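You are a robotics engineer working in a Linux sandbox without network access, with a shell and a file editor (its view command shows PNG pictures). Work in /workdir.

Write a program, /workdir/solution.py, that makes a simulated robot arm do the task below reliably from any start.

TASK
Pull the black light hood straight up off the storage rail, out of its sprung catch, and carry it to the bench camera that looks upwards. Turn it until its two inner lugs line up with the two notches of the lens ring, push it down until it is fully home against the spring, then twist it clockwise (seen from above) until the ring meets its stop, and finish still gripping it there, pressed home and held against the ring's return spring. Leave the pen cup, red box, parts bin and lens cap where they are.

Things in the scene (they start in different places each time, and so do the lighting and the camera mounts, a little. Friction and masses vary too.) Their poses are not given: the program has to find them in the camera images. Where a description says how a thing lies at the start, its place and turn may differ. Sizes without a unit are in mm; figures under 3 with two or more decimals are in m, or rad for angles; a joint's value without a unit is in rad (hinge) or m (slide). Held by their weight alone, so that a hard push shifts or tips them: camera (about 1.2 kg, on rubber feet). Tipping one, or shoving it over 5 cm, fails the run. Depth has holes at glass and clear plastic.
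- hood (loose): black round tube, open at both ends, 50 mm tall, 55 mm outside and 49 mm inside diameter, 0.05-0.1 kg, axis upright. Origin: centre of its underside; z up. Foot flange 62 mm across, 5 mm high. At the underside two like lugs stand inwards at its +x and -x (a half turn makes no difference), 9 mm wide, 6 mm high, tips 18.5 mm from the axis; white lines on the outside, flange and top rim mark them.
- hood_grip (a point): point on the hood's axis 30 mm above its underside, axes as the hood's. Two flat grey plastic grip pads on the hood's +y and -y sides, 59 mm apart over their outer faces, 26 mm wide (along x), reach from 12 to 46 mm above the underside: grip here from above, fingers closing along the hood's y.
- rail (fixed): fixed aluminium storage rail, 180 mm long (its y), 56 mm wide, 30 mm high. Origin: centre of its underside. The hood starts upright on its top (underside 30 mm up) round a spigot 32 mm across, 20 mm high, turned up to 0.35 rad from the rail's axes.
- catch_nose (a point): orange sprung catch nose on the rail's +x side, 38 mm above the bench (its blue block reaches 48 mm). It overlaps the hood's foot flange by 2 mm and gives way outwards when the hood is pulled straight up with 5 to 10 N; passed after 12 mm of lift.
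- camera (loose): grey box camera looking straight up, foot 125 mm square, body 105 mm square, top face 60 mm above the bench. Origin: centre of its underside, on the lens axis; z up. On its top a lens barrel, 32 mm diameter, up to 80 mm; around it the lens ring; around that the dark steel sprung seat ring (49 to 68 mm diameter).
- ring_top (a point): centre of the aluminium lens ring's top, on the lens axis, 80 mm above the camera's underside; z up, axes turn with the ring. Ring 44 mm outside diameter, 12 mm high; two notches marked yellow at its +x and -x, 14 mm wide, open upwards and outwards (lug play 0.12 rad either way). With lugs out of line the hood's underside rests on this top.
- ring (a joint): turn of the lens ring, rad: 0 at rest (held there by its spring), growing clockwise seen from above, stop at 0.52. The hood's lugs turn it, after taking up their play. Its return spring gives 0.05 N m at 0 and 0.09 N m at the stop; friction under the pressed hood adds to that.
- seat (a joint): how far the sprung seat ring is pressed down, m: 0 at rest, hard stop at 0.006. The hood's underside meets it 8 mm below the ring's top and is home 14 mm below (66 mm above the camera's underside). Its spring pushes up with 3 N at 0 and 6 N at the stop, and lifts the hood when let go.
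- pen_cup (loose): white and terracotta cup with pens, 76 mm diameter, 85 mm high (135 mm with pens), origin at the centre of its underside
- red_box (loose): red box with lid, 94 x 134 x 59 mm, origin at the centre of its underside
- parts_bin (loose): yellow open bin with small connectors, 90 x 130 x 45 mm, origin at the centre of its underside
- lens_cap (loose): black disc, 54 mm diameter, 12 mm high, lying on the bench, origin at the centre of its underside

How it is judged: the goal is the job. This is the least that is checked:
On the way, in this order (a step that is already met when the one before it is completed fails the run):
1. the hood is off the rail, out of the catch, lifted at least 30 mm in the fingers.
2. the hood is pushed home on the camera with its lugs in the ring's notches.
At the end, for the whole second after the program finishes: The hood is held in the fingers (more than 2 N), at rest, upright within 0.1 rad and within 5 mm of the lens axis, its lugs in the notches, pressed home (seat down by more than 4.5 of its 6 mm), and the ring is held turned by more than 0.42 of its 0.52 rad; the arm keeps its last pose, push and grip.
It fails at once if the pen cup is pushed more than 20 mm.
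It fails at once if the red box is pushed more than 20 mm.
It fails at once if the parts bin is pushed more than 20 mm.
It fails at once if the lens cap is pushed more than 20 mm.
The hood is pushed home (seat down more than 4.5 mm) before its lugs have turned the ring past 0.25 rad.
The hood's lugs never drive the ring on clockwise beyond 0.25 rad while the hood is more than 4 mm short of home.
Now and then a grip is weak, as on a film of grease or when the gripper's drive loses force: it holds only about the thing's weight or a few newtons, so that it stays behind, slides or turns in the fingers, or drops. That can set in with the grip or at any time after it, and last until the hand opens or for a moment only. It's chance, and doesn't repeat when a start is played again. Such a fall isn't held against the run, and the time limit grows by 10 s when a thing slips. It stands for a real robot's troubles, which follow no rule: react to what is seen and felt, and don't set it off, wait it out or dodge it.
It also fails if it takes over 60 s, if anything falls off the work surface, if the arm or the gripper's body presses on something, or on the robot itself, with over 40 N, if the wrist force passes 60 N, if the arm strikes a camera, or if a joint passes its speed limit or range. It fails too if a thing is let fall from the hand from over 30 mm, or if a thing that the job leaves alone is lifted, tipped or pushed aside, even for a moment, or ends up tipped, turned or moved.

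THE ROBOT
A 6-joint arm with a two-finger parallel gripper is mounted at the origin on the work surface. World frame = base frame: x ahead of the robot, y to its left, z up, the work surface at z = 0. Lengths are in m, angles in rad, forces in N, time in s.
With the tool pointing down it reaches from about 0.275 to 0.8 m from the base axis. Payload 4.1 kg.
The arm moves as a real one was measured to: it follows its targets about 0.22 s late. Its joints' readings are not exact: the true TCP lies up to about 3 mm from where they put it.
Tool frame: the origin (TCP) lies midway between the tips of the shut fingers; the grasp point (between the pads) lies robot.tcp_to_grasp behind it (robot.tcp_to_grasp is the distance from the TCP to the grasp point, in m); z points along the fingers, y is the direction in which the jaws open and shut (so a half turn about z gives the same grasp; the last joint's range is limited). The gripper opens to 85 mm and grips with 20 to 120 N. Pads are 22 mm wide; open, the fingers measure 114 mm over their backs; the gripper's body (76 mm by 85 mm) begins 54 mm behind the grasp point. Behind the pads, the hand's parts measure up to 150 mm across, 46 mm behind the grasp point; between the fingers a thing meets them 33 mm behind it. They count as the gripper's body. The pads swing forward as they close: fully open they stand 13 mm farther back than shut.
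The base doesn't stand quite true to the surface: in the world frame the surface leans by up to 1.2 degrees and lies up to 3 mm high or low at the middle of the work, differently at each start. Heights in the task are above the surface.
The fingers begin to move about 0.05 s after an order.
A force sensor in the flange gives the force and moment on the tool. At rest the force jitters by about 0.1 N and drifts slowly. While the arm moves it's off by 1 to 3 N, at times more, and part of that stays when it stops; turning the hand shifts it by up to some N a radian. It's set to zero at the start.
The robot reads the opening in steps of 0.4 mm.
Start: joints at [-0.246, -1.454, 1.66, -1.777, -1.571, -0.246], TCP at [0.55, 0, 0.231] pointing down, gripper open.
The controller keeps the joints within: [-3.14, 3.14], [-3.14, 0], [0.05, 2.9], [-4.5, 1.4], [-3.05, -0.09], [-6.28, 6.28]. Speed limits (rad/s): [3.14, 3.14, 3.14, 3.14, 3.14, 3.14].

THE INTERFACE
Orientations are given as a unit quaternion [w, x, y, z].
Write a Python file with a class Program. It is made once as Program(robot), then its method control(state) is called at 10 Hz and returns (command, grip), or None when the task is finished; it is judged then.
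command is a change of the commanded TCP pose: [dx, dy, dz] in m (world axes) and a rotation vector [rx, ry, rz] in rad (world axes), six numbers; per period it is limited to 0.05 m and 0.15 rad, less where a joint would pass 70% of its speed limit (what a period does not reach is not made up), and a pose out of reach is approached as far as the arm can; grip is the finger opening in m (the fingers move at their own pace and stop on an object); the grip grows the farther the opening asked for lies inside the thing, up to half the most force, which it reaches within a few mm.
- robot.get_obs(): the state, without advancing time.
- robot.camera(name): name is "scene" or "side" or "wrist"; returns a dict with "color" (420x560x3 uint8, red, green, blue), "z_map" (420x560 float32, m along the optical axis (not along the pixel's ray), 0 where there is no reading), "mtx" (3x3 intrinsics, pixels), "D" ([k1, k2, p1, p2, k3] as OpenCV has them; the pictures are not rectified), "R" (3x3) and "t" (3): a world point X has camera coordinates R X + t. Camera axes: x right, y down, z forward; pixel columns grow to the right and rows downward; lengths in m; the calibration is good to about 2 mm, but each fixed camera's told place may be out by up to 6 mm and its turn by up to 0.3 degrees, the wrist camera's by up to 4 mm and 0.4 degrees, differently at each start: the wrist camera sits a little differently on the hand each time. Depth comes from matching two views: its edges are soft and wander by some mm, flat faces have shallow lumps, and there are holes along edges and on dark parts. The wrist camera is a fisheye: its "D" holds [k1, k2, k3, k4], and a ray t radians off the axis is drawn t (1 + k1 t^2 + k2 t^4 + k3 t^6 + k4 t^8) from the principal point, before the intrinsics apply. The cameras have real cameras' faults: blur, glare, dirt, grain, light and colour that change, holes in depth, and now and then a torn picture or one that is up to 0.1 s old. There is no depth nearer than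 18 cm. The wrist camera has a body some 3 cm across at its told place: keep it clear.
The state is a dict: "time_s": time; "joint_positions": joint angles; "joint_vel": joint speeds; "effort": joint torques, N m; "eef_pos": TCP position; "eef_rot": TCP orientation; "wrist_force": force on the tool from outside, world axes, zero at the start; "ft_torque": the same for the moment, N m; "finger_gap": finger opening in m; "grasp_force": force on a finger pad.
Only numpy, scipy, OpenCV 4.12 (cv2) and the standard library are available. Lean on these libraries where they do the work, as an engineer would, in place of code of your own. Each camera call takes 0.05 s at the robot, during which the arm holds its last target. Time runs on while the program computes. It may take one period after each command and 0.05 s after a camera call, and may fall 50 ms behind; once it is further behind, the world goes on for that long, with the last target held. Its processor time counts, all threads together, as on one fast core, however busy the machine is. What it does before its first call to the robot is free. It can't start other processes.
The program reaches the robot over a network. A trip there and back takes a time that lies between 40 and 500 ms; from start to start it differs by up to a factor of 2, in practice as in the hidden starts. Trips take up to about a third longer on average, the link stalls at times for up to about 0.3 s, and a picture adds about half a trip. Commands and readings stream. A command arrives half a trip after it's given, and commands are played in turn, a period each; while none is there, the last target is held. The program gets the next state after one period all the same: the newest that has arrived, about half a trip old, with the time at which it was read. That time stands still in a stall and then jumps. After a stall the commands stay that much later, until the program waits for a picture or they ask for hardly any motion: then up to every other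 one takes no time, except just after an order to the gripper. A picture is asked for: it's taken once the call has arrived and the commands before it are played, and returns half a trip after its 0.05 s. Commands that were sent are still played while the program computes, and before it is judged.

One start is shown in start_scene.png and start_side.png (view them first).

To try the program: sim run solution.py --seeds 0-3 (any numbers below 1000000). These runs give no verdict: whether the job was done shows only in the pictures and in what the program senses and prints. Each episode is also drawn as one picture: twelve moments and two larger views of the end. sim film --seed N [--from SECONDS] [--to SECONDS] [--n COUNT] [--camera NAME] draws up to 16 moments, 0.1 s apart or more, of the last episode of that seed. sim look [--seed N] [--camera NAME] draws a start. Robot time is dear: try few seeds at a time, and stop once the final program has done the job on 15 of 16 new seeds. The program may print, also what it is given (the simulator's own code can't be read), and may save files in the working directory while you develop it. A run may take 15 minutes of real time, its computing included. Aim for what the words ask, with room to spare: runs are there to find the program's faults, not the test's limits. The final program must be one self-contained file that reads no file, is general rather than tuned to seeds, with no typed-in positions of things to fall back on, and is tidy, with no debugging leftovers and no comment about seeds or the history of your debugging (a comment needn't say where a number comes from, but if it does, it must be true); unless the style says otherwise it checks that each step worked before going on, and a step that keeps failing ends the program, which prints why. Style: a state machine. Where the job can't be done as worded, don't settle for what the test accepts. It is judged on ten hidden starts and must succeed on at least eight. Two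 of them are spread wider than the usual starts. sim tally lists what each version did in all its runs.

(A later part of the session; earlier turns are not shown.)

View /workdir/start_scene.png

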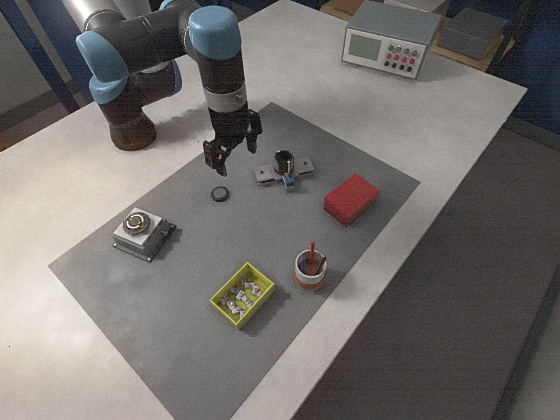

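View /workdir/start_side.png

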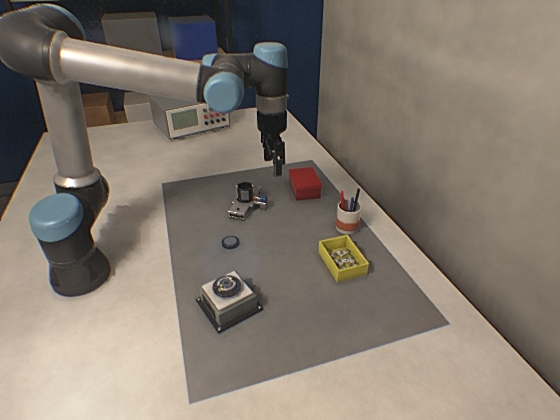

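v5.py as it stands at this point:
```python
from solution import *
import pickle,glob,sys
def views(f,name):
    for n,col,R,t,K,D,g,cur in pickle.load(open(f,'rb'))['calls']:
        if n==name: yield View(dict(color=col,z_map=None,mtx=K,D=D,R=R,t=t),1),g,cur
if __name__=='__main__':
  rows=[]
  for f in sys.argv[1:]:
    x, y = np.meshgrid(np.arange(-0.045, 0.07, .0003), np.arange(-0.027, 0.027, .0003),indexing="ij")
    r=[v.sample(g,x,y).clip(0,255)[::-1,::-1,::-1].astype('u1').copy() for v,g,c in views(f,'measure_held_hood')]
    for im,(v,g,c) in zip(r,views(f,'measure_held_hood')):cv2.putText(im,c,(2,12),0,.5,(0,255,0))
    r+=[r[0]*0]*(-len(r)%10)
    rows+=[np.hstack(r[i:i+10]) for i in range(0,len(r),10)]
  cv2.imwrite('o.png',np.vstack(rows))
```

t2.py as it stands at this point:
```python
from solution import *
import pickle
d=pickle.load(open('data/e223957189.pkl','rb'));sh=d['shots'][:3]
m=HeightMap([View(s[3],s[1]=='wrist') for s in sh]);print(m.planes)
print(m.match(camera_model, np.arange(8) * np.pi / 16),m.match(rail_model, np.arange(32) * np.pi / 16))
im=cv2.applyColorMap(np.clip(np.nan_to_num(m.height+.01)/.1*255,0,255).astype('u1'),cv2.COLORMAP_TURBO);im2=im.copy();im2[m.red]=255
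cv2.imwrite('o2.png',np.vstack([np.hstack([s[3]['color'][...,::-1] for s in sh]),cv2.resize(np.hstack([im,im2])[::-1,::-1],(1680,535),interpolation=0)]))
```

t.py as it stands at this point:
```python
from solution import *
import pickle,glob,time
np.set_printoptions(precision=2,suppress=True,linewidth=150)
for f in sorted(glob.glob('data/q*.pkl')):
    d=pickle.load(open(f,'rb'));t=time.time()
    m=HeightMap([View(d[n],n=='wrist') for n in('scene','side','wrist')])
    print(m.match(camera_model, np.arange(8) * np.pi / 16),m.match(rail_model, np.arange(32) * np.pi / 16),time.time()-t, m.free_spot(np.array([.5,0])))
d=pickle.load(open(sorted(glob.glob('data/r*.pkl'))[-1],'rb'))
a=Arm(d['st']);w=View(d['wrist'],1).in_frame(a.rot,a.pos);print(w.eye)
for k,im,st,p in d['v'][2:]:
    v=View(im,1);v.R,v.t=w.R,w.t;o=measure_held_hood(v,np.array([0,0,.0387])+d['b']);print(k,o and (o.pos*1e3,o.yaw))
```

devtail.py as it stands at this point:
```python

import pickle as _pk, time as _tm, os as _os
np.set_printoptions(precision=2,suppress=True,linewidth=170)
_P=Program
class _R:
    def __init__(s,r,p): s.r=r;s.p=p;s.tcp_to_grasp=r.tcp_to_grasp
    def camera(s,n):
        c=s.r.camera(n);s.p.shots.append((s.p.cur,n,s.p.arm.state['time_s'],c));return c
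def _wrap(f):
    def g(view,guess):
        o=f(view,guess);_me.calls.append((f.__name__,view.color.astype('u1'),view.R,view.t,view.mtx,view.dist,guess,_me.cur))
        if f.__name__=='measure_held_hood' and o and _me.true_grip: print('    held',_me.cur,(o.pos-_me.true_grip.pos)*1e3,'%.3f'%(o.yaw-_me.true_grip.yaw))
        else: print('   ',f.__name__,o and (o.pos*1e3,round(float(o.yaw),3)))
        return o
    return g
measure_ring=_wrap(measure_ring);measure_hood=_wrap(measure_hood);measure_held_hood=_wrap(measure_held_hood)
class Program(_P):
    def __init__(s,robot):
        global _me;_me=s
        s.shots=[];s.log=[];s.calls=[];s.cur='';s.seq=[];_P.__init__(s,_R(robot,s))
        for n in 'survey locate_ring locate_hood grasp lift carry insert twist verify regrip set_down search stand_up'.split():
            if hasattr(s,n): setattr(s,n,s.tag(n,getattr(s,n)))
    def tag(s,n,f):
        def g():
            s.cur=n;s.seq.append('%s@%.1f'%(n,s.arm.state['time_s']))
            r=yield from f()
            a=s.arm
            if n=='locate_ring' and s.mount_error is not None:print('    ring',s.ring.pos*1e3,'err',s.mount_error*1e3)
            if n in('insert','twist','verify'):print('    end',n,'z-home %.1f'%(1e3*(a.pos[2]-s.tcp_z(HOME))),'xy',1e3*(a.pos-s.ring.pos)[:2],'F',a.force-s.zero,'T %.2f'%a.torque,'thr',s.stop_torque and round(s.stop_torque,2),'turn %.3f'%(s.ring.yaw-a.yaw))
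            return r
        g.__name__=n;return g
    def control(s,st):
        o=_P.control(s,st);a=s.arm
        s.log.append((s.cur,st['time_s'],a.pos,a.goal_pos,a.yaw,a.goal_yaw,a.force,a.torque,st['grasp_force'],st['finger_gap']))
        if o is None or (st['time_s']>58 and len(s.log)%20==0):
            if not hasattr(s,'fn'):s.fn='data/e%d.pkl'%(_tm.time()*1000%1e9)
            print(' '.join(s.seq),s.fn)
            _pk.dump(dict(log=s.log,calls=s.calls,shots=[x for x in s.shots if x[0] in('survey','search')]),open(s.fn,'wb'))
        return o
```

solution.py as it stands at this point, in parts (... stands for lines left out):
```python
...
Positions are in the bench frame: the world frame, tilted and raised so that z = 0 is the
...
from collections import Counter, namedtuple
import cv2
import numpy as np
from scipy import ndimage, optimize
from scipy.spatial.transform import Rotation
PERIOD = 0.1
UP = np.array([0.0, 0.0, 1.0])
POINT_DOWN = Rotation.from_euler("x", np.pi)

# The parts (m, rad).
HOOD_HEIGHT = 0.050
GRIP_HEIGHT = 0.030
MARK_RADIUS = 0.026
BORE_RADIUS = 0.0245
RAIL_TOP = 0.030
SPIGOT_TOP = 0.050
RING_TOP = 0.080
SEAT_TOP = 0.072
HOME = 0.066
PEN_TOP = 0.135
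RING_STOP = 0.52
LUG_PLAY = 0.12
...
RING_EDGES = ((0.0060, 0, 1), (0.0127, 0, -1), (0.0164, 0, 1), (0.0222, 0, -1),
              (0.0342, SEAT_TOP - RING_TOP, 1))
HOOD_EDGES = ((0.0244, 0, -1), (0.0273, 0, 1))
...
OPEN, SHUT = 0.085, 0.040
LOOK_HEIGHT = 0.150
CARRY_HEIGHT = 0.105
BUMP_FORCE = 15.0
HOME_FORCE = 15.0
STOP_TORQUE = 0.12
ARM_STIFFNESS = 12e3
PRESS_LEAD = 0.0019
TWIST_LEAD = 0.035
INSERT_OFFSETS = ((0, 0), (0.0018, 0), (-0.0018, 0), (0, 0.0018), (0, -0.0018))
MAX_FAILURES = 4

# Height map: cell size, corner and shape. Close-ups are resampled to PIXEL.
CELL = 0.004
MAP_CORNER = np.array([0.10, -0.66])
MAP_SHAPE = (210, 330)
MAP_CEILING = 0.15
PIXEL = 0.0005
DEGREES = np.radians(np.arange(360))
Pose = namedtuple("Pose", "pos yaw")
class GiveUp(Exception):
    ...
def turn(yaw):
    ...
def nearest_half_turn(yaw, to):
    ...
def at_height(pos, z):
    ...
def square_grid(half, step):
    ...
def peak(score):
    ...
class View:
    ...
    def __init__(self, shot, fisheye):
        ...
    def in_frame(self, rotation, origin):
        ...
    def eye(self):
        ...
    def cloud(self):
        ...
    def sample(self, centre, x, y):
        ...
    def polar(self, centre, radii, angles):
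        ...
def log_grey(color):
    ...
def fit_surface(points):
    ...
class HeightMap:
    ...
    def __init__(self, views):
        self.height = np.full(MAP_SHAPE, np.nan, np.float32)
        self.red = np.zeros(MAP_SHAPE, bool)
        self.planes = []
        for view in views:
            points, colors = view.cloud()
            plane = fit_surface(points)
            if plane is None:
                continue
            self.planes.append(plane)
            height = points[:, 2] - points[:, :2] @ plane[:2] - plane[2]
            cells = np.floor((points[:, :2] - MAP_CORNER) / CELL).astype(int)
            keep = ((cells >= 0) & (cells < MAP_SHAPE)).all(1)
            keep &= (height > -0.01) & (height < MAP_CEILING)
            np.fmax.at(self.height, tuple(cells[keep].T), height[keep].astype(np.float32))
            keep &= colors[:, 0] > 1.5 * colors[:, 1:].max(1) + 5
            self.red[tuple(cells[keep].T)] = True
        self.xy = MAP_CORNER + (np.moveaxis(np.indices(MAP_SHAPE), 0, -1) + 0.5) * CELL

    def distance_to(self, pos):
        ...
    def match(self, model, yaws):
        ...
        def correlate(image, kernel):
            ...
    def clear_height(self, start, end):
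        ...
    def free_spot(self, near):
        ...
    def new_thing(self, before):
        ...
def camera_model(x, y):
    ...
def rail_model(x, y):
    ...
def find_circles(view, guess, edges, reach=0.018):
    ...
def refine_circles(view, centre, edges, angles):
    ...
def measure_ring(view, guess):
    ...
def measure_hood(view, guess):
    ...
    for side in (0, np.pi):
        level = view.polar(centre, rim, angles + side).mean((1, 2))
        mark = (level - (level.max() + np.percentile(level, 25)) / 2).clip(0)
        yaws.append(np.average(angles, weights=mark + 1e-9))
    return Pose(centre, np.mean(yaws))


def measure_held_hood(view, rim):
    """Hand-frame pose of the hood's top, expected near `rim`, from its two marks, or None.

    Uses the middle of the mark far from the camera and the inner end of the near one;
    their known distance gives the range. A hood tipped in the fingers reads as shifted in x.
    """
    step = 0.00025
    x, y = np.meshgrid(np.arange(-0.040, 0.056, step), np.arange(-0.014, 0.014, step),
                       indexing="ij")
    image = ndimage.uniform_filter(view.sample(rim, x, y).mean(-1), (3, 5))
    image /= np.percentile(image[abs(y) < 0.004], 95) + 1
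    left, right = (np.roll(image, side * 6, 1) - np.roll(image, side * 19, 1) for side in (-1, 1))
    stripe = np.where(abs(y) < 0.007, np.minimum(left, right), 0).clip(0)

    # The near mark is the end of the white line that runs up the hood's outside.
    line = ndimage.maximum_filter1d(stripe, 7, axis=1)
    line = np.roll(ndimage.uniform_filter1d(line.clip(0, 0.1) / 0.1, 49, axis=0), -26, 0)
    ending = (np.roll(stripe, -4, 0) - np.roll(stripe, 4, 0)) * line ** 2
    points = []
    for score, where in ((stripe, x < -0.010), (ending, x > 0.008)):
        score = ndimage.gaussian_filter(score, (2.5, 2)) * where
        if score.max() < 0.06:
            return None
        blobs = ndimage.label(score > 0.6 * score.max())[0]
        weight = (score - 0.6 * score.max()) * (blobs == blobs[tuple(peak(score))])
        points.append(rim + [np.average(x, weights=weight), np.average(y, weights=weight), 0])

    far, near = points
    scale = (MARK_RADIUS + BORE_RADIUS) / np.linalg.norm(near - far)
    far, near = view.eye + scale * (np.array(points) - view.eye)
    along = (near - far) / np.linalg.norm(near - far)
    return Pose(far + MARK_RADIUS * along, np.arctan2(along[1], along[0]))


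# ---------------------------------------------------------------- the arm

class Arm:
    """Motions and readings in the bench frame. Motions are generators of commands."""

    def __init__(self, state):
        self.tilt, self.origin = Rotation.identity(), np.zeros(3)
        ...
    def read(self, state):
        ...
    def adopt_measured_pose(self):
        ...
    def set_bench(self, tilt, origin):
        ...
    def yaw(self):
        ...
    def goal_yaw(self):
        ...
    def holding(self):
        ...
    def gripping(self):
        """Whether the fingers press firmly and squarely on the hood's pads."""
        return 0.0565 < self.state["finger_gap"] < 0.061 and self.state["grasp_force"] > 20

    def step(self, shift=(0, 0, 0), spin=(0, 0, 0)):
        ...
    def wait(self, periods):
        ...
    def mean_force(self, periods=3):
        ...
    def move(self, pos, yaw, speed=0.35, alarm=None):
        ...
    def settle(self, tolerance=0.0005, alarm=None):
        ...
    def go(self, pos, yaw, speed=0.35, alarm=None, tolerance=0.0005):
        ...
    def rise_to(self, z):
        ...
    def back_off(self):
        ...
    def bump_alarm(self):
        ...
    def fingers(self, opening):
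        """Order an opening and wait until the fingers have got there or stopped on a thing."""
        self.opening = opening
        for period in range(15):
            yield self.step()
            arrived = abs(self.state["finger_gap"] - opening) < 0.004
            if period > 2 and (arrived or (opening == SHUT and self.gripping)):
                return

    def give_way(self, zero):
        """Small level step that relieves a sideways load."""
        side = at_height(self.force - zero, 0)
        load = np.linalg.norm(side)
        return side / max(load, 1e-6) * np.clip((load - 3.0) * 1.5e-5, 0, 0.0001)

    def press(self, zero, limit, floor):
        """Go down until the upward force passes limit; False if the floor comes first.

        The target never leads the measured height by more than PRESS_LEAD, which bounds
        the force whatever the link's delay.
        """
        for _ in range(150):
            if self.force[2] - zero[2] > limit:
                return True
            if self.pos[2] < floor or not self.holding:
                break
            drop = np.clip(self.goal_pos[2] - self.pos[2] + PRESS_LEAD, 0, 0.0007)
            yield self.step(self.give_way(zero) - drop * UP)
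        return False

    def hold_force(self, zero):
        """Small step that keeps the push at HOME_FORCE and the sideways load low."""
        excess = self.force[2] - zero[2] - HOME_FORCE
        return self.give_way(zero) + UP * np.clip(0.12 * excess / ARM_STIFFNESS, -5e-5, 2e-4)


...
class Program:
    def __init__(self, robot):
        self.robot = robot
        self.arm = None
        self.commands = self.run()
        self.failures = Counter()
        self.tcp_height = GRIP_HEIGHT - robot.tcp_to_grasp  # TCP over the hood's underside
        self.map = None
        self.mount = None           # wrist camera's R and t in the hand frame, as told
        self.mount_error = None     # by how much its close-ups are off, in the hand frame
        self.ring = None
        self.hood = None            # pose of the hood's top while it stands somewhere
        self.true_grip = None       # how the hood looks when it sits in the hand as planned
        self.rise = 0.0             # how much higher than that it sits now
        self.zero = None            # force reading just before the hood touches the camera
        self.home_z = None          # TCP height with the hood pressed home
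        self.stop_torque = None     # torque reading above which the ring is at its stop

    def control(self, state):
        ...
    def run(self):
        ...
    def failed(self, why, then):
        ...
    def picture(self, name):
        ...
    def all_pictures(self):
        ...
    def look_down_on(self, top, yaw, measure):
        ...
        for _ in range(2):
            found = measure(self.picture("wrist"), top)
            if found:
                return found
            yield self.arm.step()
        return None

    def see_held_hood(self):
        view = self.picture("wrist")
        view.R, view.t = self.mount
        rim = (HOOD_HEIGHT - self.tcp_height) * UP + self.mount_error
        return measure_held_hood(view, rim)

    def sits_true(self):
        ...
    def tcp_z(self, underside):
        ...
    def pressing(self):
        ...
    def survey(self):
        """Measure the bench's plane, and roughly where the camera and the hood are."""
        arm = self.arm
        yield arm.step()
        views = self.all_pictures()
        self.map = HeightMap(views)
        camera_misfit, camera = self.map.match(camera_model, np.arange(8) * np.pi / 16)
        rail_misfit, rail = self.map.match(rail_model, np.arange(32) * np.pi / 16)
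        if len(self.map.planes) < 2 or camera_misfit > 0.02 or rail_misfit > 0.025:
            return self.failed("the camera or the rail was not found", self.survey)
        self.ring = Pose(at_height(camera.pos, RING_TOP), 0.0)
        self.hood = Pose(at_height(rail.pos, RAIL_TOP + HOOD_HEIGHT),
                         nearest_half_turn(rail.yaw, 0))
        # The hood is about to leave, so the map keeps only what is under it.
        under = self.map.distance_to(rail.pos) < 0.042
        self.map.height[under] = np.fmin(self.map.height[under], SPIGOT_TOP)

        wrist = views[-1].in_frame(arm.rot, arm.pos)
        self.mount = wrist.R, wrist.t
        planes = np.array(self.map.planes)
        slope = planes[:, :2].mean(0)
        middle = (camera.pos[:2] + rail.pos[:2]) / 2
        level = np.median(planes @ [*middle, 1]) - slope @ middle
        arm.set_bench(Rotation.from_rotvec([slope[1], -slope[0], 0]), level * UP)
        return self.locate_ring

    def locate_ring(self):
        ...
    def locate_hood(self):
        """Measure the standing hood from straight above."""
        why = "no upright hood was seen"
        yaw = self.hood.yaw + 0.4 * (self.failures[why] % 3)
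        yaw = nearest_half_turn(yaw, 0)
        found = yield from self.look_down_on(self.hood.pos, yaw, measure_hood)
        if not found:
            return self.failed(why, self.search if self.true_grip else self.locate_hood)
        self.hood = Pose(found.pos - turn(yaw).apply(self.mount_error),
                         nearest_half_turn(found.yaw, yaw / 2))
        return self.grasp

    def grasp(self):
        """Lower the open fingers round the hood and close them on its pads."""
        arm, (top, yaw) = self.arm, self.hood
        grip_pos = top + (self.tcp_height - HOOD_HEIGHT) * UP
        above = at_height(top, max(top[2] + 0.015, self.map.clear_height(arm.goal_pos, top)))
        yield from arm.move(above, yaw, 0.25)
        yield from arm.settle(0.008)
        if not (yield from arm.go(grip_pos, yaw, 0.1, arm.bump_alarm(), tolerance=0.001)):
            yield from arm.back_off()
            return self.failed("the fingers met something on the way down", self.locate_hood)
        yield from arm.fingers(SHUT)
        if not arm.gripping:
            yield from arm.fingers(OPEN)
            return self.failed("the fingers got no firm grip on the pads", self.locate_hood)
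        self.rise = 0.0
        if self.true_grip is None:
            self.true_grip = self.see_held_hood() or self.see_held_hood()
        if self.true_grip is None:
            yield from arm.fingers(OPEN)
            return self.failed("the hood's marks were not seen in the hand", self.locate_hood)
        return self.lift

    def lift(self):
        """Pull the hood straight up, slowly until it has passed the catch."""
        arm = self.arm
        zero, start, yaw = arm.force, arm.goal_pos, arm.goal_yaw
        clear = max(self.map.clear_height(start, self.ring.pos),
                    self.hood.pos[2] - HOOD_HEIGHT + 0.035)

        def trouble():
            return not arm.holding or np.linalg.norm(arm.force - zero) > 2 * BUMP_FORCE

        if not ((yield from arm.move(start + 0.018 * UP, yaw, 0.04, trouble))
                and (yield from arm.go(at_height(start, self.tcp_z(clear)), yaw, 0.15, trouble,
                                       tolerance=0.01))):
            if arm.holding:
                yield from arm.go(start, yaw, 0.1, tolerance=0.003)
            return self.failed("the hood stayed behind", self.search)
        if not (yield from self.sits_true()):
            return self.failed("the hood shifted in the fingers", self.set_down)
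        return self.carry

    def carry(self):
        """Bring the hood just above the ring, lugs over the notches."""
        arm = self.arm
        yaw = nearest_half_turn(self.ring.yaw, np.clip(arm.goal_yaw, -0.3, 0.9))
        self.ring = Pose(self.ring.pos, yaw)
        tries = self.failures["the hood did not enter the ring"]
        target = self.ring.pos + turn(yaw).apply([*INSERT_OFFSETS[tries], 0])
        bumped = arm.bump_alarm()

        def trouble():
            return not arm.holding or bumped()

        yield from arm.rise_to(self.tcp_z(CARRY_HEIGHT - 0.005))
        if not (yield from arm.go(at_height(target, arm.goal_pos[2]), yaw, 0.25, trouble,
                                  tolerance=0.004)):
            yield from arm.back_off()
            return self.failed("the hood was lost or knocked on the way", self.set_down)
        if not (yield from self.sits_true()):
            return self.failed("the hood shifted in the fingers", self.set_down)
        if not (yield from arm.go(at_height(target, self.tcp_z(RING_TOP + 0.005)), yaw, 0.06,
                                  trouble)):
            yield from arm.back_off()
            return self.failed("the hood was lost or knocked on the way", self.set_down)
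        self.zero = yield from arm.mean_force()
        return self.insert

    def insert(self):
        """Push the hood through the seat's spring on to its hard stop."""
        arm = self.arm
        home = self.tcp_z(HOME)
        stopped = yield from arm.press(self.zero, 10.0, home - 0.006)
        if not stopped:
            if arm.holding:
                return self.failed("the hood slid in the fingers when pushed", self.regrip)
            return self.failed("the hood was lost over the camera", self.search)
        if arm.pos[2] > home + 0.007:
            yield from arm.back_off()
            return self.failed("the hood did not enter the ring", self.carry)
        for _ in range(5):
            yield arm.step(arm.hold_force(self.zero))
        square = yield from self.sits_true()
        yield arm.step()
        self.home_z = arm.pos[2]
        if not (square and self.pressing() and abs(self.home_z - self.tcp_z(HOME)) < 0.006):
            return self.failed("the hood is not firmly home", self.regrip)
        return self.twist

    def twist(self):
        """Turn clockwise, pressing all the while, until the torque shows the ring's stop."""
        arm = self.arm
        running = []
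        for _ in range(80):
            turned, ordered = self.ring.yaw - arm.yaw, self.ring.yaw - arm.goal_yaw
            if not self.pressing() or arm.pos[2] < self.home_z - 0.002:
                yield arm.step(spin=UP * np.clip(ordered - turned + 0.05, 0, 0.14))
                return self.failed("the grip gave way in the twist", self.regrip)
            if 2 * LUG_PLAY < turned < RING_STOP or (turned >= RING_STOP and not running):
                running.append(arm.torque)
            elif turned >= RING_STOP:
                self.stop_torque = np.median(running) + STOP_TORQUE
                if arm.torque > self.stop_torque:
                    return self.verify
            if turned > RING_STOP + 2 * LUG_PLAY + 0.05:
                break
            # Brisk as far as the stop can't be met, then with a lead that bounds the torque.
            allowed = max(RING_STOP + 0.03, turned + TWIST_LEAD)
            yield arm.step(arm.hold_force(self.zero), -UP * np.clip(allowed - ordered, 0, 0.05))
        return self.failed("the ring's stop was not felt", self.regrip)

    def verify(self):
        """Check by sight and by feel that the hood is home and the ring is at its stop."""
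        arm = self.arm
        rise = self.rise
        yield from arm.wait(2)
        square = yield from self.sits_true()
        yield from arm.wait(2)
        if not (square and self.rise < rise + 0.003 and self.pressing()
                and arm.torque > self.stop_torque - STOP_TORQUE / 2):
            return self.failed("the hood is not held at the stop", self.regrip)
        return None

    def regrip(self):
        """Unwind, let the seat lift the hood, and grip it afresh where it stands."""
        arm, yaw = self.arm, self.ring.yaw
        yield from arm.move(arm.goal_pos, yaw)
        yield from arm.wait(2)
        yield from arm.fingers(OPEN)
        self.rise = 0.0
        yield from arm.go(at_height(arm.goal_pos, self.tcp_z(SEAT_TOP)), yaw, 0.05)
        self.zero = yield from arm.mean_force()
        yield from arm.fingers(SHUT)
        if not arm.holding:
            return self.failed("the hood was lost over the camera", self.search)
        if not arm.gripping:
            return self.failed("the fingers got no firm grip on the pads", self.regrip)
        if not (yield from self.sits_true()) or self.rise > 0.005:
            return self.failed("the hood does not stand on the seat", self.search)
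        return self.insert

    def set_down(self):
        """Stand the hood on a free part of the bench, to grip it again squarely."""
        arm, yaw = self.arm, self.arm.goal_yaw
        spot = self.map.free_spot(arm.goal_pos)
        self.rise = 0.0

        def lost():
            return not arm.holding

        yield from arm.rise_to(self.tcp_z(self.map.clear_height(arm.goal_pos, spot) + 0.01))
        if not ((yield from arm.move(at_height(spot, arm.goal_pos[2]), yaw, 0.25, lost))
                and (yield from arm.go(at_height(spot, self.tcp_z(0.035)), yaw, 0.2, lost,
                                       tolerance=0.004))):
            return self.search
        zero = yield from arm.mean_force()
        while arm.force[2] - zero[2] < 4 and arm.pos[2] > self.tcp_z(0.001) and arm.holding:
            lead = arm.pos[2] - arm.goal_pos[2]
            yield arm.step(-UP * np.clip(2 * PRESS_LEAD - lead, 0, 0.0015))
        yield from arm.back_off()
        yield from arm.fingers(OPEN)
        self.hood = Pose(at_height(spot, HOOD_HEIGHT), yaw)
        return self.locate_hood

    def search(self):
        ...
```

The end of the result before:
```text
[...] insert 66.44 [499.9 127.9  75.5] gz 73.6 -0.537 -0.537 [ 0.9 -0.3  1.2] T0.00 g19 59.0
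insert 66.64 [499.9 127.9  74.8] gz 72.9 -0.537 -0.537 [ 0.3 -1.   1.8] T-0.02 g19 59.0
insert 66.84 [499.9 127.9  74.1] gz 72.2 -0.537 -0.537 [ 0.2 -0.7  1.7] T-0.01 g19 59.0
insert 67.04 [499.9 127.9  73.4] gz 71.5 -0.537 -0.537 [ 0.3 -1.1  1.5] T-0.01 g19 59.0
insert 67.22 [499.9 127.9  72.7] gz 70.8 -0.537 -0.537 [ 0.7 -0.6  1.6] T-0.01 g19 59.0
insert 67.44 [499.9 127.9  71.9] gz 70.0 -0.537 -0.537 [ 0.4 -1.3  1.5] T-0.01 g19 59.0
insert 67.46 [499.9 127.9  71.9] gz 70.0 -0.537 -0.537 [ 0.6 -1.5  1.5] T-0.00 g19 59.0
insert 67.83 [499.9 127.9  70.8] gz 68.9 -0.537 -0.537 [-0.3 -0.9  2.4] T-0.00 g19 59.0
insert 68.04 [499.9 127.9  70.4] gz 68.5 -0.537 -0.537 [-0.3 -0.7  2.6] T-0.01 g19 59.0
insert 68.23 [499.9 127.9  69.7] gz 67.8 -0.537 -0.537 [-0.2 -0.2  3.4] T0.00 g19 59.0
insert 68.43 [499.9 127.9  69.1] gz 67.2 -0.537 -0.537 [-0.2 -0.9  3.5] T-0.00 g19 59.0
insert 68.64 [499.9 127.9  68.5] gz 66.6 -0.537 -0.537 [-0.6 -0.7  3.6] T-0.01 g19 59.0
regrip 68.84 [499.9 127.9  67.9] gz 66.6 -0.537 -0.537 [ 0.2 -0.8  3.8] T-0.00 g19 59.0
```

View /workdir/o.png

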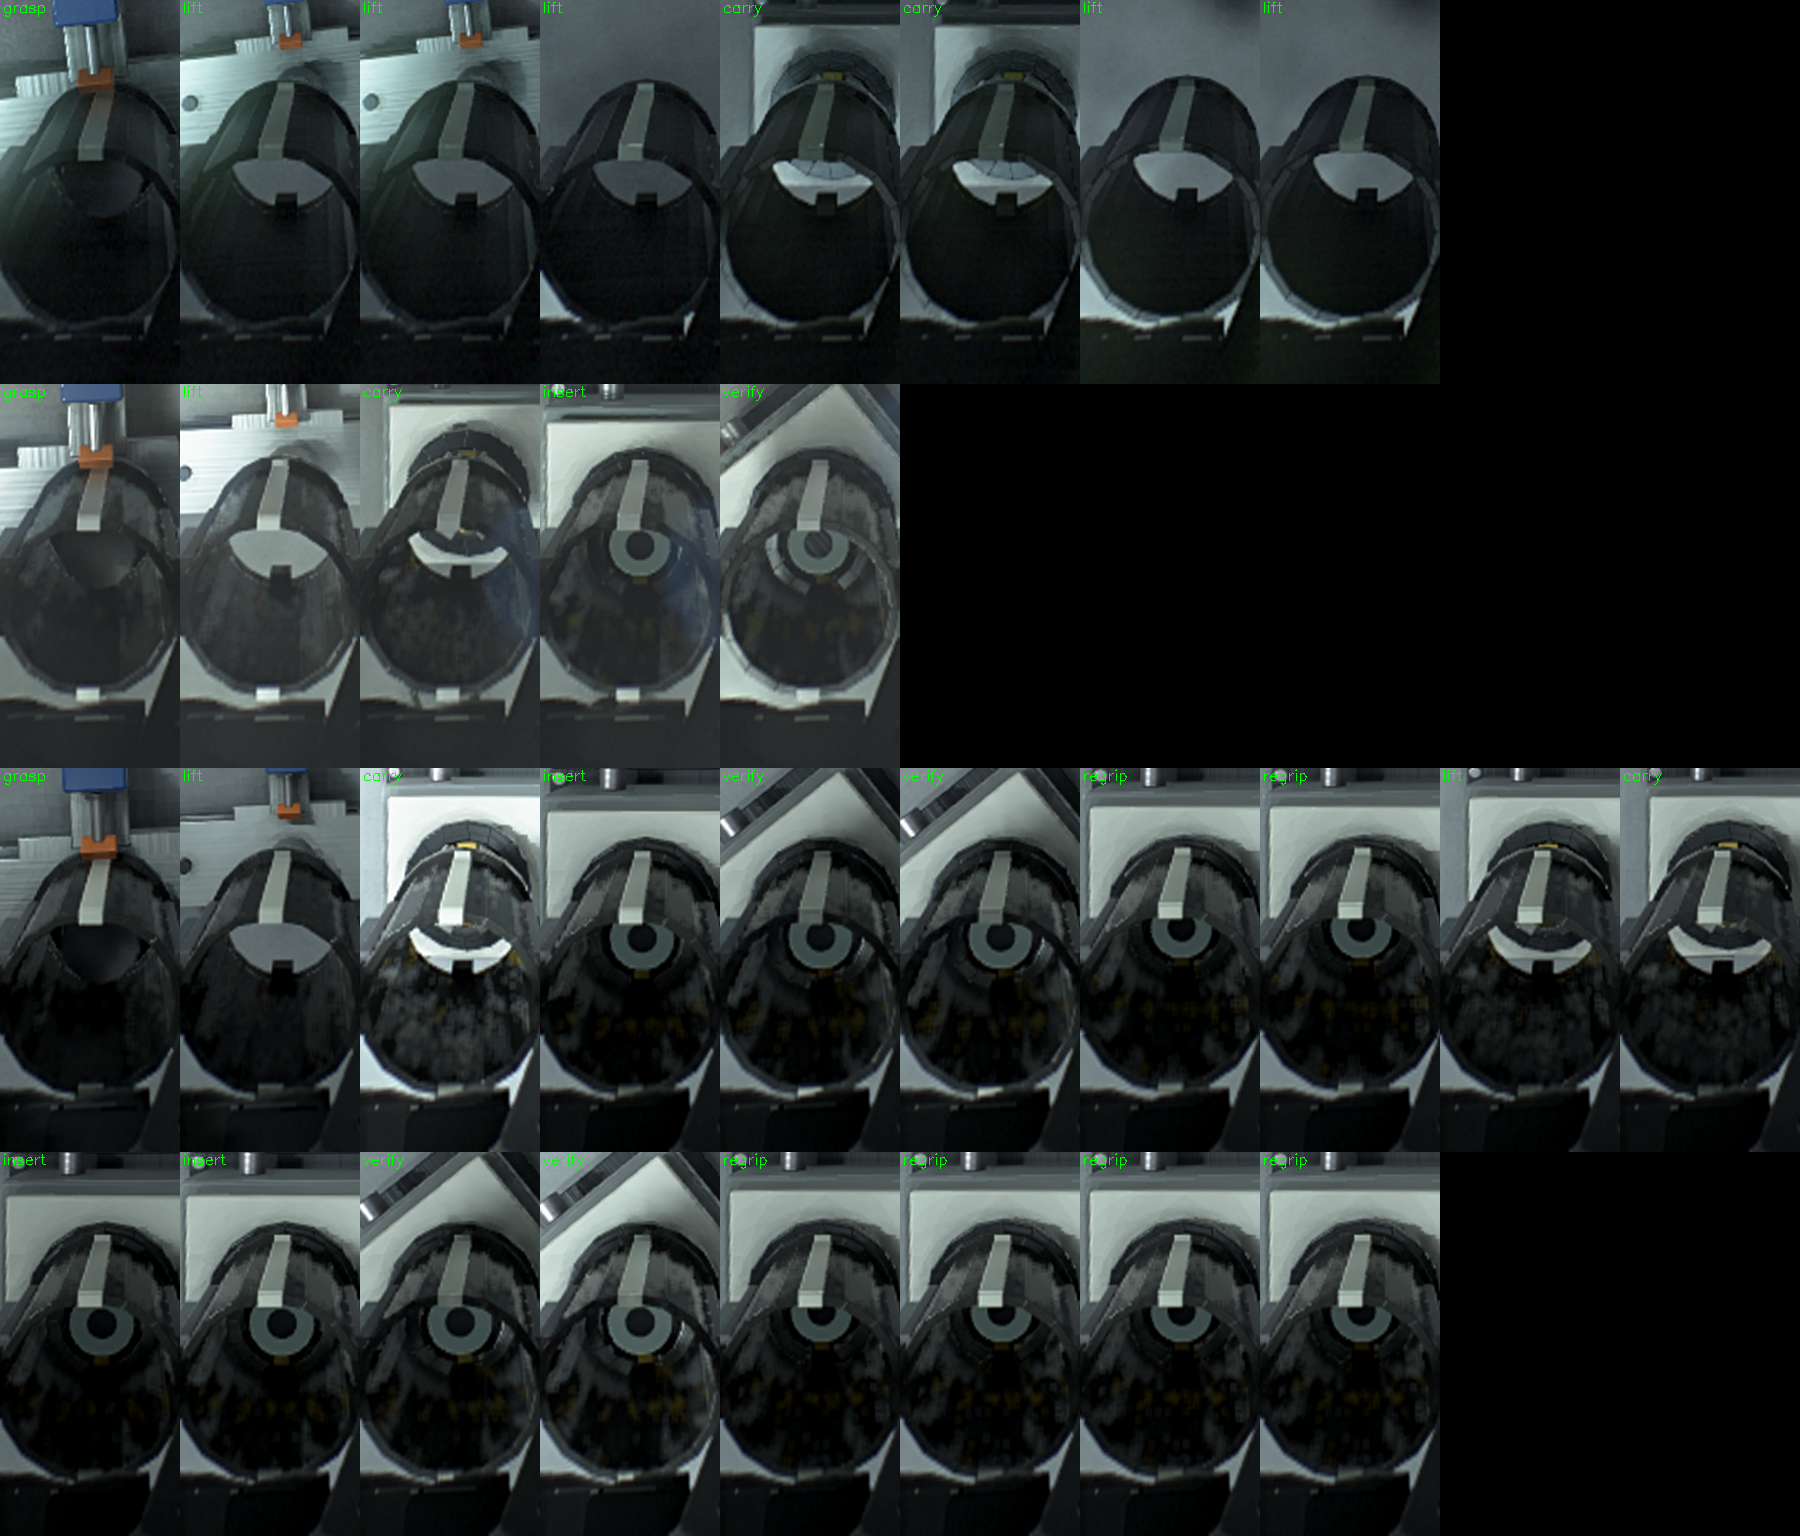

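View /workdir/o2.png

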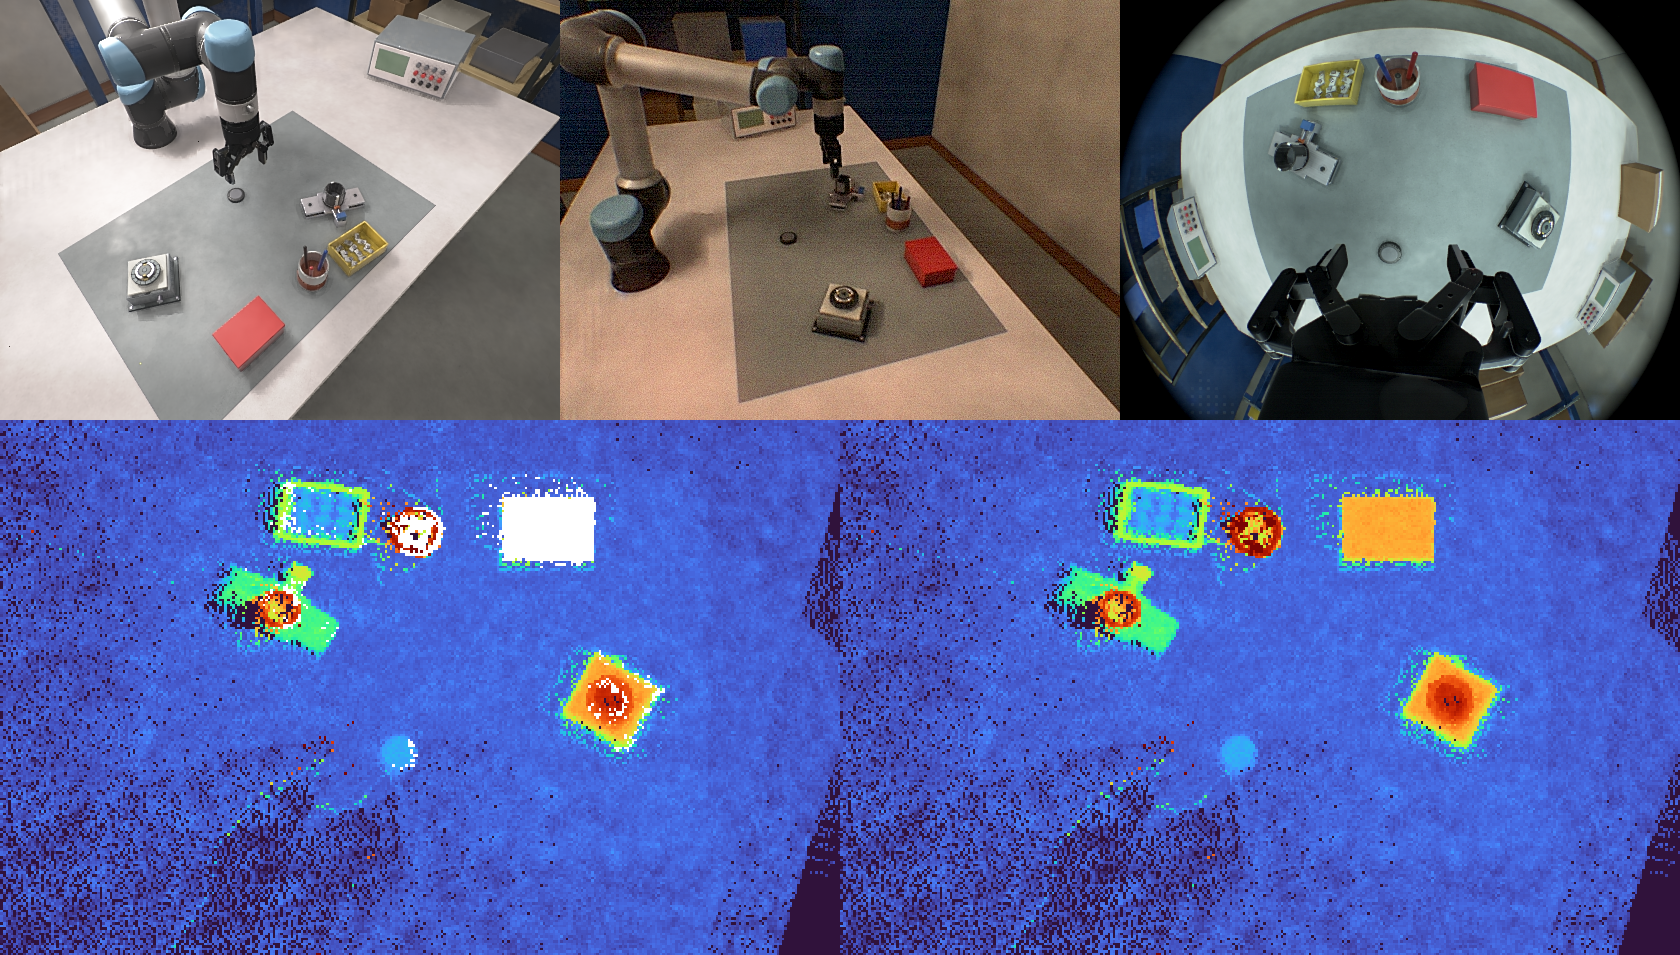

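```bash
cd /workdir; python3 - <<'E'
s=open('solution.py').read()
a=s.index("def measure_held_hood");b=s.index("# ---------------------------------------------------------------- the arm")
s=s[:a]+'''def measure_held_hood(view, rim):
    """Apparent height of the hood's top in the hand frame, expected near `rim`, or None.

    Reads where the white line that faces the camera ends on the rim. The camera looks at
    it aslant, so a hood that has tipped in the fingers also reads as higher or lower.
    """
    step = 0.00025
    x, y = np.meshgrid(np.arange(0.008, 0.064, step), np.arange(-0.012, 0.012, step),
                       indexing="ij")
    image = ndimage.uniform_filter(view.sample(rim, x, y).mean(-1), (3, 5))
    image /= np.percentile(image[abs(y) < 0.004], 80) + 1
    left, right = (np.roll(image, side * 6, 1) - np.roll(image, side * 19, 1) for side in (-1, 1))
    stripe = np.where(abs(y) < 0.005, np.minimum(left, right), 0).clip(0)

    # The line's end: stripe all along the 12 mm on its outer side, and none on its inner.
    line = ndimage.maximum_filter1d(stripe.clip(0, 0.1) / 0.1, 7, axis=1)
    line = np.roll(ndimage.uniform_filter1d(line, 49, axis=0), -26, 0)
    score = np.gradient(ndimage.gaussian_filter(stripe, (3, 2)), axis=0) * line ** 3
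    score = np.where(x < 0.046, score, 0)
    if score.max() < 0.008:
        return None
    end = rim[0] + x[tuple(peak(score))]
    eye = view.eye
    return eye[2] - (eye[2] - rim[2]) * (eye[0] - rim[0] - BORE_RADIUS) / (eye[0] - end)


'''+s[b:]
s=s.replace("MARK_RADIUS = 0.026\n","")
s=s.replace('''        self.red = np.zeros(MAP_SHAPE, bool)
''','''        red_votes = np.zeros(MAP_SHAPE)
''').replace('''            keep &= colors[:, 0] > 1.5 * colors[:, 1:].max(1) + 5
            self.red[tuple(cells[keep].T)] = True
''','''            tint = colors / (np.median(colors[keep], 0) + 1)
            red = tint[:, 0] > 1.5 * tint[:, 1:].max(1) + 0.1
            np.add.at(red_votes, tuple(cells[keep].T), 2.0 * red[keep] - 1)
        self.red = ndimage.uniform_filter(red_votes, 3) > 0.1
''')
open('solution.py','w').write(s)
E
cat > t.py <<'E'
from v5 import *
np.set_printoptions(precision=3,suppress=True,linewidth=150)
for f in sorted(glob.glob('data/e*.pkl')):
    print(f,' '.join('%s:%s'%(c[0],(lambda o:o and '%.1f'%(o*1e3))(measure_held_hood(v,g))) for v,g,c in views(f,'measure_held_hood')))
d=pickle.load(open(sorted(glob.glob('data/r*.pkl'))[-1],'rb'))
a=Arm(d['st']);w=View(d['wrist'],1).in_frame(a.rot,a.pos)
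for k,im,st,p in d['v'][2:]:
    v=View(im,1);v.R,v.t=w.R,w.t;o=measure_held_hood(v,np.array([0,0,.0387])+d['b']);print(k,o and round(o*1e3,1),end=' ')
print()
E
cat > t2.py <<'E'
from solution import *
import pickle,glob,sys
np.set_printoptions(precision=3,suppress=True,linewidth=150)
for f in sys.argv[1:]:
    sh=pickle.load(open(f,'rb'))['shots'][:3]
    m=HeightMap([View(s[3],s[1]=='wrist') for s in sh]);H=m.height.copy();o=[]
    for mod,y in((camera_model, np.arange(8) * np.pi / 16),(rail_model, np.arange(32) * np.pi / 16)):
        m.height=H.copy();a=m.match(mod,y);m.height[m.distance_to(a[1].pos)<.1]=0;b=m.match(mod,y);o+=[a[0]*1e3,b[0]*1e3,*a[1].pos[:2]]
    print(f,np.array(o),m.red.sum())
E
python3 t.py; python3 t2.py data/e*.pkl
```

```text
data/e223957189.pkl 
data/e223967441.pkl g:35.9 l:35.0 c:35.0 i:35.4 v:35.9
data/e223993894.pkl g:43.1 l:41.8 l:41.8 l:42.7 c:41.8 c:41.8 l:38.2 l:38.2
data/e224008131.pkl g:41.5 l:40.6 c:41.5 i:41.0 v:40.6 v:40.6 r:37.7 r:37.7 l:40.1 c:41.0 i:40.1 i:40.1 v:39.6 v:39.6 r:40.6 r:40.1 r:40.1 r:40.1
hood None open 38.2 gripped 37.8 lifted 37.3 hover 36.8 hover 39.2 home 37.8 end 37.8 
data/e223957189.pkl [ 5.552 21.671  0.502 -0.298 14.791 26.416  0.642  0.222] 827
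data/e223967441.pkl [ 5.156 20.581  0.526 -0.106 14.73  26.488  0.502  0.178] 804
data/e223993894.pkl [ 5.51  21.691  0.502  0.258 14.604 26.424  0.502 -0.126] 889
data/e224008131.pkl [ 5.288 22.804  0.502  0.13  14.77  25.927  0.482 -0.274] 346
```

```bash
cd /workdir; python3 - <<'E'
s=open('solution.py').read()
def rep(a,b):
    global s
    assert s.count(a)==1,(s.count(a),a)
    s=s.replace(a,b)
def between(a,b,new):
    global s
    i=s.index(a);j=s.index(b,i);s=s[:i]+new+s[j:]
rep('self.state["grasp_force"] > 20','self.state["grasp_force"] > 40')
rep("camera_misfit > 0.02 or rail_misfit > 0.025","camera_misfit > 0.018 or rail_misfit > 0.024")
between("    def press(self","    def hold_force",'''    def press(self, zero, limit, give_up):
        """Go down until the upward force passes limit, or give_up() holds.

        Returns the (height, force) pairs felt on the way, or None if nothing stopped the
        hand. The target never leads the measured height by more than PRESS_LEAD, which
        bounds the force whatever the link's delay.
        """
        trace = []
        while len(trace) < 150 and not give_up():
            trace.append((self.pos[2], self.force[2] - zero[2]))
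            if trace[-1][1] > limit:
                return np.array(trace)
            drop = np.clip(self.goal_pos[2] - self.pos[2] + PRESS_LEAD, 0, 0.0007)
            yield self.step(self.give_way(zero) - drop * UP)
        return None

''')
rep('''        self.true_grip = None       # how the hood looks when it sits in the hand as planned
        self.rise = 0.0             # how much higher than that it sits now
''','''        self.planned_top = None     # apparent height of its top when gripped as planned
        self.rise = 0.0             # how much higher than planned it sits in the hand
''')
between("    def see_held_hood","    def tcp_z",'''    def see_rise(self):
        """How much higher than planned the hood looks in the hand; None if it isn't seen.

        The first grip, on a hood that stands square on its rail, sets what is planned.
        """
        rim = (HOOD_HEIGHT - self.tcp_height) * UP + self.mount_error
        for _ in range(2):
            view = self.picture("wrist")
            view.R, view.t = self.mount
            top = measure_held_hood(view, rim)
            if top is not None:
                if self.planned_top is None:
                    self.planned_top = top
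                return top - self.planned_top
        return None

    def fit_to_carry_on(self):
        """Whether the hood can go on to the camera as it now sits in the fingers.

        A hood that has moved in a firm grip may be askew. One in a weak grip hangs straight,
        and the camera's seat is the nearest place to grip it afresh.
        """
        rise = self.see_rise()
        if rise is None or (self.arm.gripping and abs(rise - self.rise) > 0.0035):
            return False
        if not self.arm.gripping:
            self.rise = rise
        return True

    def take_hold(self):
        """Close the fingers; returns whether they have the hood firmly, and notes how."""
        yield from self.arm.fingers(SHUT)
        rise = self.see_rise() if self.arm.gripping else None
        if rise is None:
            yield from self.arm.fingers(OPEN)
            return False
        self.rise = np.clip(rise, -0.005, 0.005)
        return True

''')
rep("self.search if self.true_grip else","self.search if self.planned_top else")
between("        yield from arm.fingers(SHUT)\n        if not arm.gripping:","        return self.lift",'''        if not (yield from self.take_hold()):
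            return self.failed("the fingers got no firm grip on the pads", self.locate_hood)
''')
s=s.replace('''        if not (yield from self.sits_true()):
            return self.failed("the hood shifted''','''        if not self.fit_to_carry_on():
            return self.failed("the hood shifted''')
between("    def insert(self)","    def twist(self)",'''    def insert(self):
        """Push the hood through the seat's spring on to its hard stop."""
        arm = self.arm

        def sliding():
            floor = HOME - 0.007 if arm.gripping else SEAT_TOP - 0.002
            return not arm.holding or arm.pos[2] < self.tcp_z(floor)

        trace = yield from arm.press(self.zero, 10.0, sliding)
        if trace is None:
            return self.failed("the grip did not bear the push", self.regrip)
        travel = trace[:, 0] - trace[-1, 0]
        before_stop = trace[(travel > 0.0015) & (travel < 0.0045), 1]
        sprung = len(before_stop) > 0 and np.median(before_stop) > 1.8
        if not sprung or arm.pos[2] > self.tcp_z(RING_TOP - 0.004):
            yield from arm.back_off()
            askew = abs(self.rise) > 0.003
            return self.failed(BLOCKED, self.set_down if askew else self.carry)
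        for _ in range(5):
            yield arm.step(arm.hold_force(self.zero))
        rise = self.see_rise()
        yield arm.step()
        if not self.pressing() or (rise is not None and rise > self.rise + 0.005):
            return self.failed("the hood is not firmly home", self.regrip)
        self.home_z = arm.pos[2]
        return self.twist

''')
rep('''        tries = self.failures["the hood did not enter the ring"]
        target = self.ring.pos + turn(yaw).apply([*INSERT_OFFSETS[tries], 0])''','''        target = self.ring.pos + turn(yaw).apply([*INSERT_OFFSETS[self.failures[BLOCKED]], 0])''')
rep("MAX_FAILURES = 4\n",'MAX_FAILURES = 4\nBLOCKED = "the hood did not enter the ring"\n')
between("    def verify(self)","    def set_down",'''    def verify(self):
        """Check, once the arm is still, that grip, push and torque all last."""
        arm = self.arm
        for _ in range(5):
            yield arm.step()
            if not self.pressing() or arm.torque < self.stop_torque - STOP_TORQUE / 2:
                return self.failed("the hood is not held at the stop", self.regrip)
        return None

    def regrip(self):
        """Unwind, let the seat lift the hood, and grip it afresh where it stands."""
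        arm, yaw = self.arm, self.ring.yaw
        yield from arm.move(arm.goal_pos, yaw)
        yield from arm.wait(2)
        yield from arm.fingers(OPEN)
        self.rise = 0.0
        yield from arm.go(at_height(arm.goal_pos, self.tcp_z(SEAT_TOP)), yaw, 0.05)
        self.zero = yield from arm.mean_force(2)
        for _ in range(2):
            if (yield from self.take_hold()):
                return self.insert
        return self.failed("the hood does not stand on the seat", self.search)

''')
rep('''            if period > 2 and (arrived or (opening == SHUT and self.gripping)):
                return''','''            stopped += opening == SHUT and self.state["grasp_force"] > 5
            if arrived or stopped > 1:
                return''')
rep('''        for period in range(15):
''','''        stopped = 0
        for _ in range(15):
''')
open('solution.py','w').write(s)
s=open('devtail.py').read()
between("        if f.__name__=='measure_held_hood'","        return o\n    return g",'''        if f.__name__=='measure_held_hood': _me.seq.append('[%s]'%(o and '%.1f'%((o-(_me.planned_top or 0))*1e3)))
        else: print('   ',f.__name__,o and (o.pos*1e3,round(float(o.yaw),3)))
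''')
rep("if n in('insert','twist','verify')","if n in('insert','verify')")
rep("(st['time_s']>58 and len(s.log)%20==0)","(st['time_s']>57 and len(s.log)%100==0) or 59.8<st['time_s']<59.95")
open('devtail.py','w').write(s)
E
cat solution.py devtail.py > dev.py; sim run dev.py --seeds 1,3,4,5,6,7
```

```text
seed 1: ran (30.82 s, 0.79 s of it while the program computed)
  peaks (forces smoothed over 0.04 s; joint_speed as a share of its limit): {'wrist_N': 22.94, 'joint_speed': 0.42}
  printed:
        measure_ring (array([502.  , 259.54,  80.  ]), -0.133)
        measure_ring (array([497.08, 258.48,  80.  ]), -0.137)
        ring [500.11 256.38  80.  ] err [-0.78  3.6   0.  ]
        measure_hood (array([ 497.31, -122.18,   80.  ]), 0.432)
        end insert z-home -0.7 xy [0.68 0.16] F [-3.51 -0.26 21.36] T 0.01 thr None turn -0.000
        end verify z-home -0.6 xy [ 0.4  -0.18] F [-3.01 -1.37 14.67] T 0.57 thr 0.23 turn 0.687
    Done: the hood is held home with the ring at its stop.
    survey@0.0 locate_ring@0.0 locate_hood@6.4 grasp@8.9 [43.1] lift@12.3 [-1.3] carry@14.2 [-1.3] insert@18.9 [-1.3] twist@25.3 verify@28.8 data/e224262152.pkl
seed 3: ran (29.74 s, 0.77 s of it while the program computed)
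  peaks (forces smoothed over 0.04 s; joint_speed as a share of its limit): {'wrist_N': 26.28, 'joint_speed': 0.45}
  printed:
        measure_ring (array([501.31, 127.57,  80.  ]), -0.538)
        measure_ring (array([500.47, 129.23,  80.  ]), -0.535)
        ring [500.   127.95  80.  ] err [1.22 0.61 0.  ]
        measure_hood (array([ 481.78, -271.24,   80.  ]), 0.058)
        end insert z-home 0.1 xy [0.79 0.02] F [-3.45  1.23 21.52] T -0.01 thr None turn -0.000
        end verify z-home 0.2 xy [ 0.33 -0.14] F [-2.65 -2.82 15.36] T 0.52 thr 0.26 turn 0.680
    Done: the hood is held home with the ring at its stop.
    survey@0.0 locate_ring@0.0 locate_hood@6.0 grasp@8.4 [41.5] lift@11.8 [-0.9] carry@13.8 [-0.5] insert@18.5 [-0.5] twist@24.6 verify@27.8 data/e224259338.pkl
seed 4: ran (37.32 s, 0.92 s of it while the program computed)
  peaks (forces smoothed over 0.04 s; joint_speed as a share of its limit): {'wrist_N': 21.17, 'joint_speed': 0.41}
  printed:
        measure_ring (array([ 500.59, -295.52,   80.  ]), -0.508)
        measure_ring (array([ 501.65, -297.07,   80.  ]), -0.507)
        ring [ 500.29 -296.87   80.  ] err [1.14 0.78 0.  ]
        measure_hood (array([645.57, 220.91,  80.  ]), 2.603)
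    13.6 s: the hood stayed behind; next: search
        measure_hood (array([645.72, 221.13,  78.64]), 2.61)
        end insert z-home 1.4 xy [ 0.59 -0.5 ] F [-2.57  1.89 19.11] T -0.04 thr None turn -0.000
        end verify z-home 1.5 xy [ 0.01 -0.82] F [-5.59  1.12 15.71] T 0.46 thr 0.23 turn 0.677
    Done: the hood is held home with the ring at its stop.
    survey@0.0 locate_ring@0.1 locate_hood@6.1 grasp@9.1 [35.2] lift@12.1 search@13.6 locate_hood@15.4 grasp@17.1 [1.5] lift@20.1 [1.0] carry@21.8 [0.5] insert@27.1 [1.0] twist@32.3 verify@35.4 data/e224287744.pkl
seed 5: ran (62.07 s, 0.72 s of it while the program computed)
  peaks (forces smoothed over 0.04 s; joint_speed as a share of its limit): {'wrist_N': 24.58, 'joint_speed': 0.43}
  printed:
        measure_ring (array([484.75, 170.13,  80.  ]), -0.725)
        measure_ring (array([483.72, 165.  ,  80.  ]), -0.725)
        ring [481.48 168.11  80.  ] err [ 3.76 -0.75  0.  ]
        measure_hood (array([ 377.73, -271.98,   80.  ]), 2.84)
    16.3 s: the hood shifted in the fingers; next: set_down
        measure_hood (array([564.42, 283.07,  50.  ]), 2.421)
    32.2 s: the hood shifted in the fingers; next: set_down
        measure_hood (array([564.49, 282.7 ,  50.  ]), 2.415)
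        end insert z-home -3.0 xy [0.9  0.03] F [-3.19 -0.32 21.2 ] T -0.13 thr None turn -0.000
    survey@0.0 locate_ring@0.1 locate_hood@5.4 grasp@8.3 [35.1] lift@11.3 [-1.1] carry@13.0 [7.5] set_down@16.3 locate_hood@23.4 grasp@25.2 [-0.5] lift@28.7 [-2.8] carry@30.7 [6.1] set_down@32.2 locate_hood@39.9 grasp@41.8 [-0.5] lift@45.4 [-8.7] carry@47.4 [-9.4] insert@50.4 [-8.1] twist@57.1 data/e224281872.pkl
    survey@0.0 locate_ring@0.1 locate_hood@5.4 grasp@8.3 [35.1] lift@11.3 [-1.1] carry@13.0 [7.5] set_down@16.3 locate_hood@23.4 grasp@25.2 [-0.5] lift@28.7 [-2.8] carry@30.7 [6.1] set_down@32.2 locate_hood@39.9 grasp@41.8 [-0.5] lift@45.4 [-8.7] carry@47.4 [-9.4] insert@50.4 [-8.1] twist@57.1 data/e224281872.pkl
        end verify z-home -2.9 xy [ 0.45 -0.01] F [-2.3  -2.08 14.89] T 0.40 thr 0.11 turn 0.678
    Done: the hood is held home with the ring at its stop.
    survey@0.0 locate_ring@0.1 locate_hood@5.4 grasp@8.3 [35.1] lift@11.3 [-1.1] carry@13.0 [7.5] set_down@16.3 locate_hood@23.4 grasp@25.2 [-0.5] lift@28.7 [-2.8] carry@30.7 [6.1] set_down@32.2 locate_hood@39.9 grasp@41.8 [-0.5] lift@45.4 [-8.7] carry@47.4 [-9.4] insert@50.4 [-8.1] twist@57.1 verify@60.1 data/e224281872.pkl
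seed 6: ran (31.85 s, 0.72 s of it while the program computed)
  peaks (forces smoothed over 0.04 s; joint_speed as a share of its limit): {'wrist_N': 16.93, 'joint_speed': 0.41}
  printed:
        measure_ring (array([ 643.01, -236.9 ,   80.  ]), -0.272)
        measure_ring (array([ 642.45, -237.58,   80.  ]), -0.271)
        ring [ 642.37 -236.94   80.  ] err [ 0.5  -0.41  0.  ]
        measure_hood (array([506.38, 317.6 ,  80.  ]), 2.664)
        end insert z-home 1.8 xy [ 0.61 -0.29] F [-2.98  0.77 17.05] T 0.03 thr None turn -0.000
        end verify z-home 1.8 xy [ 0.28 -1.2 ] F [-1.83 -4.59 15.94] T 0.62 thr 0.37 turn 0.657
    Done: the hood is held home with the ring at its stop.
    survey@0.0 locate_ring@0.0 locate_hood@6.0 grasp@9.1 [37.3] lift@12.5 [-1.5] carry@14.4 [0.0] insert@20.5 [0.0] twist@27.1 verify@29.9 data/e224287726.pkl
seed 7: ran (30.32 s, 0.72 s of it while the program computed)
  peaks (forces smoothed over 0.04 s; joint_speed as a share of its limit): {'wrist_N': 20.7, 'joint_speed': 0.42}
  printed:
        measure_ring (array([583.9 , 180.21,  80.  ]), 0.524)
        measure_ring (array([586.55, 179.38,  80.  ]), 0.529)
        ring [584.78 178.37  80.  ] err [0.61 1.94 0.  ]
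        measure_hood (array([ 401.12, -209.22,   80.  ]), 2.656)
        end insert z-home 1.1 xy [0.72 0.11] F [-4.28 -0.24 19.35] T 0.03 thr None turn -0.000
        end verify z-home 1.2 xy [ 0.73 -0.74] F [ 0.29 -3.2  14.74] T 0.60 thr 0.29 turn 0.683
    Done: the hood is held home with the ring at its stop.
    survey@0.0 locate_ring@0.0 locate_hood@5.7 grasp@8.5 [37.3] lift@12.1 [-1.0] carry@14.2 [0.0] insert@19.2 [-0.5] twist@25.1 verify@28.4 data/e224287726.pkl
seed 1 drawn, picture: /workdir/pics/film_16_1.png
seed 3 drawn, picture: /workdir/pics/film_16_3.png
seed 4 drawn, picture: /workdir/pics/film_16_4.png
seed 5 drawn, picture: /workdir/pics/film_16_5.png
seed 6 drawn, picture: /workdir/pics/film_16_6.png
seed 7 drawn, picture: /workdir/pics/film_16_7.png
6 run
```

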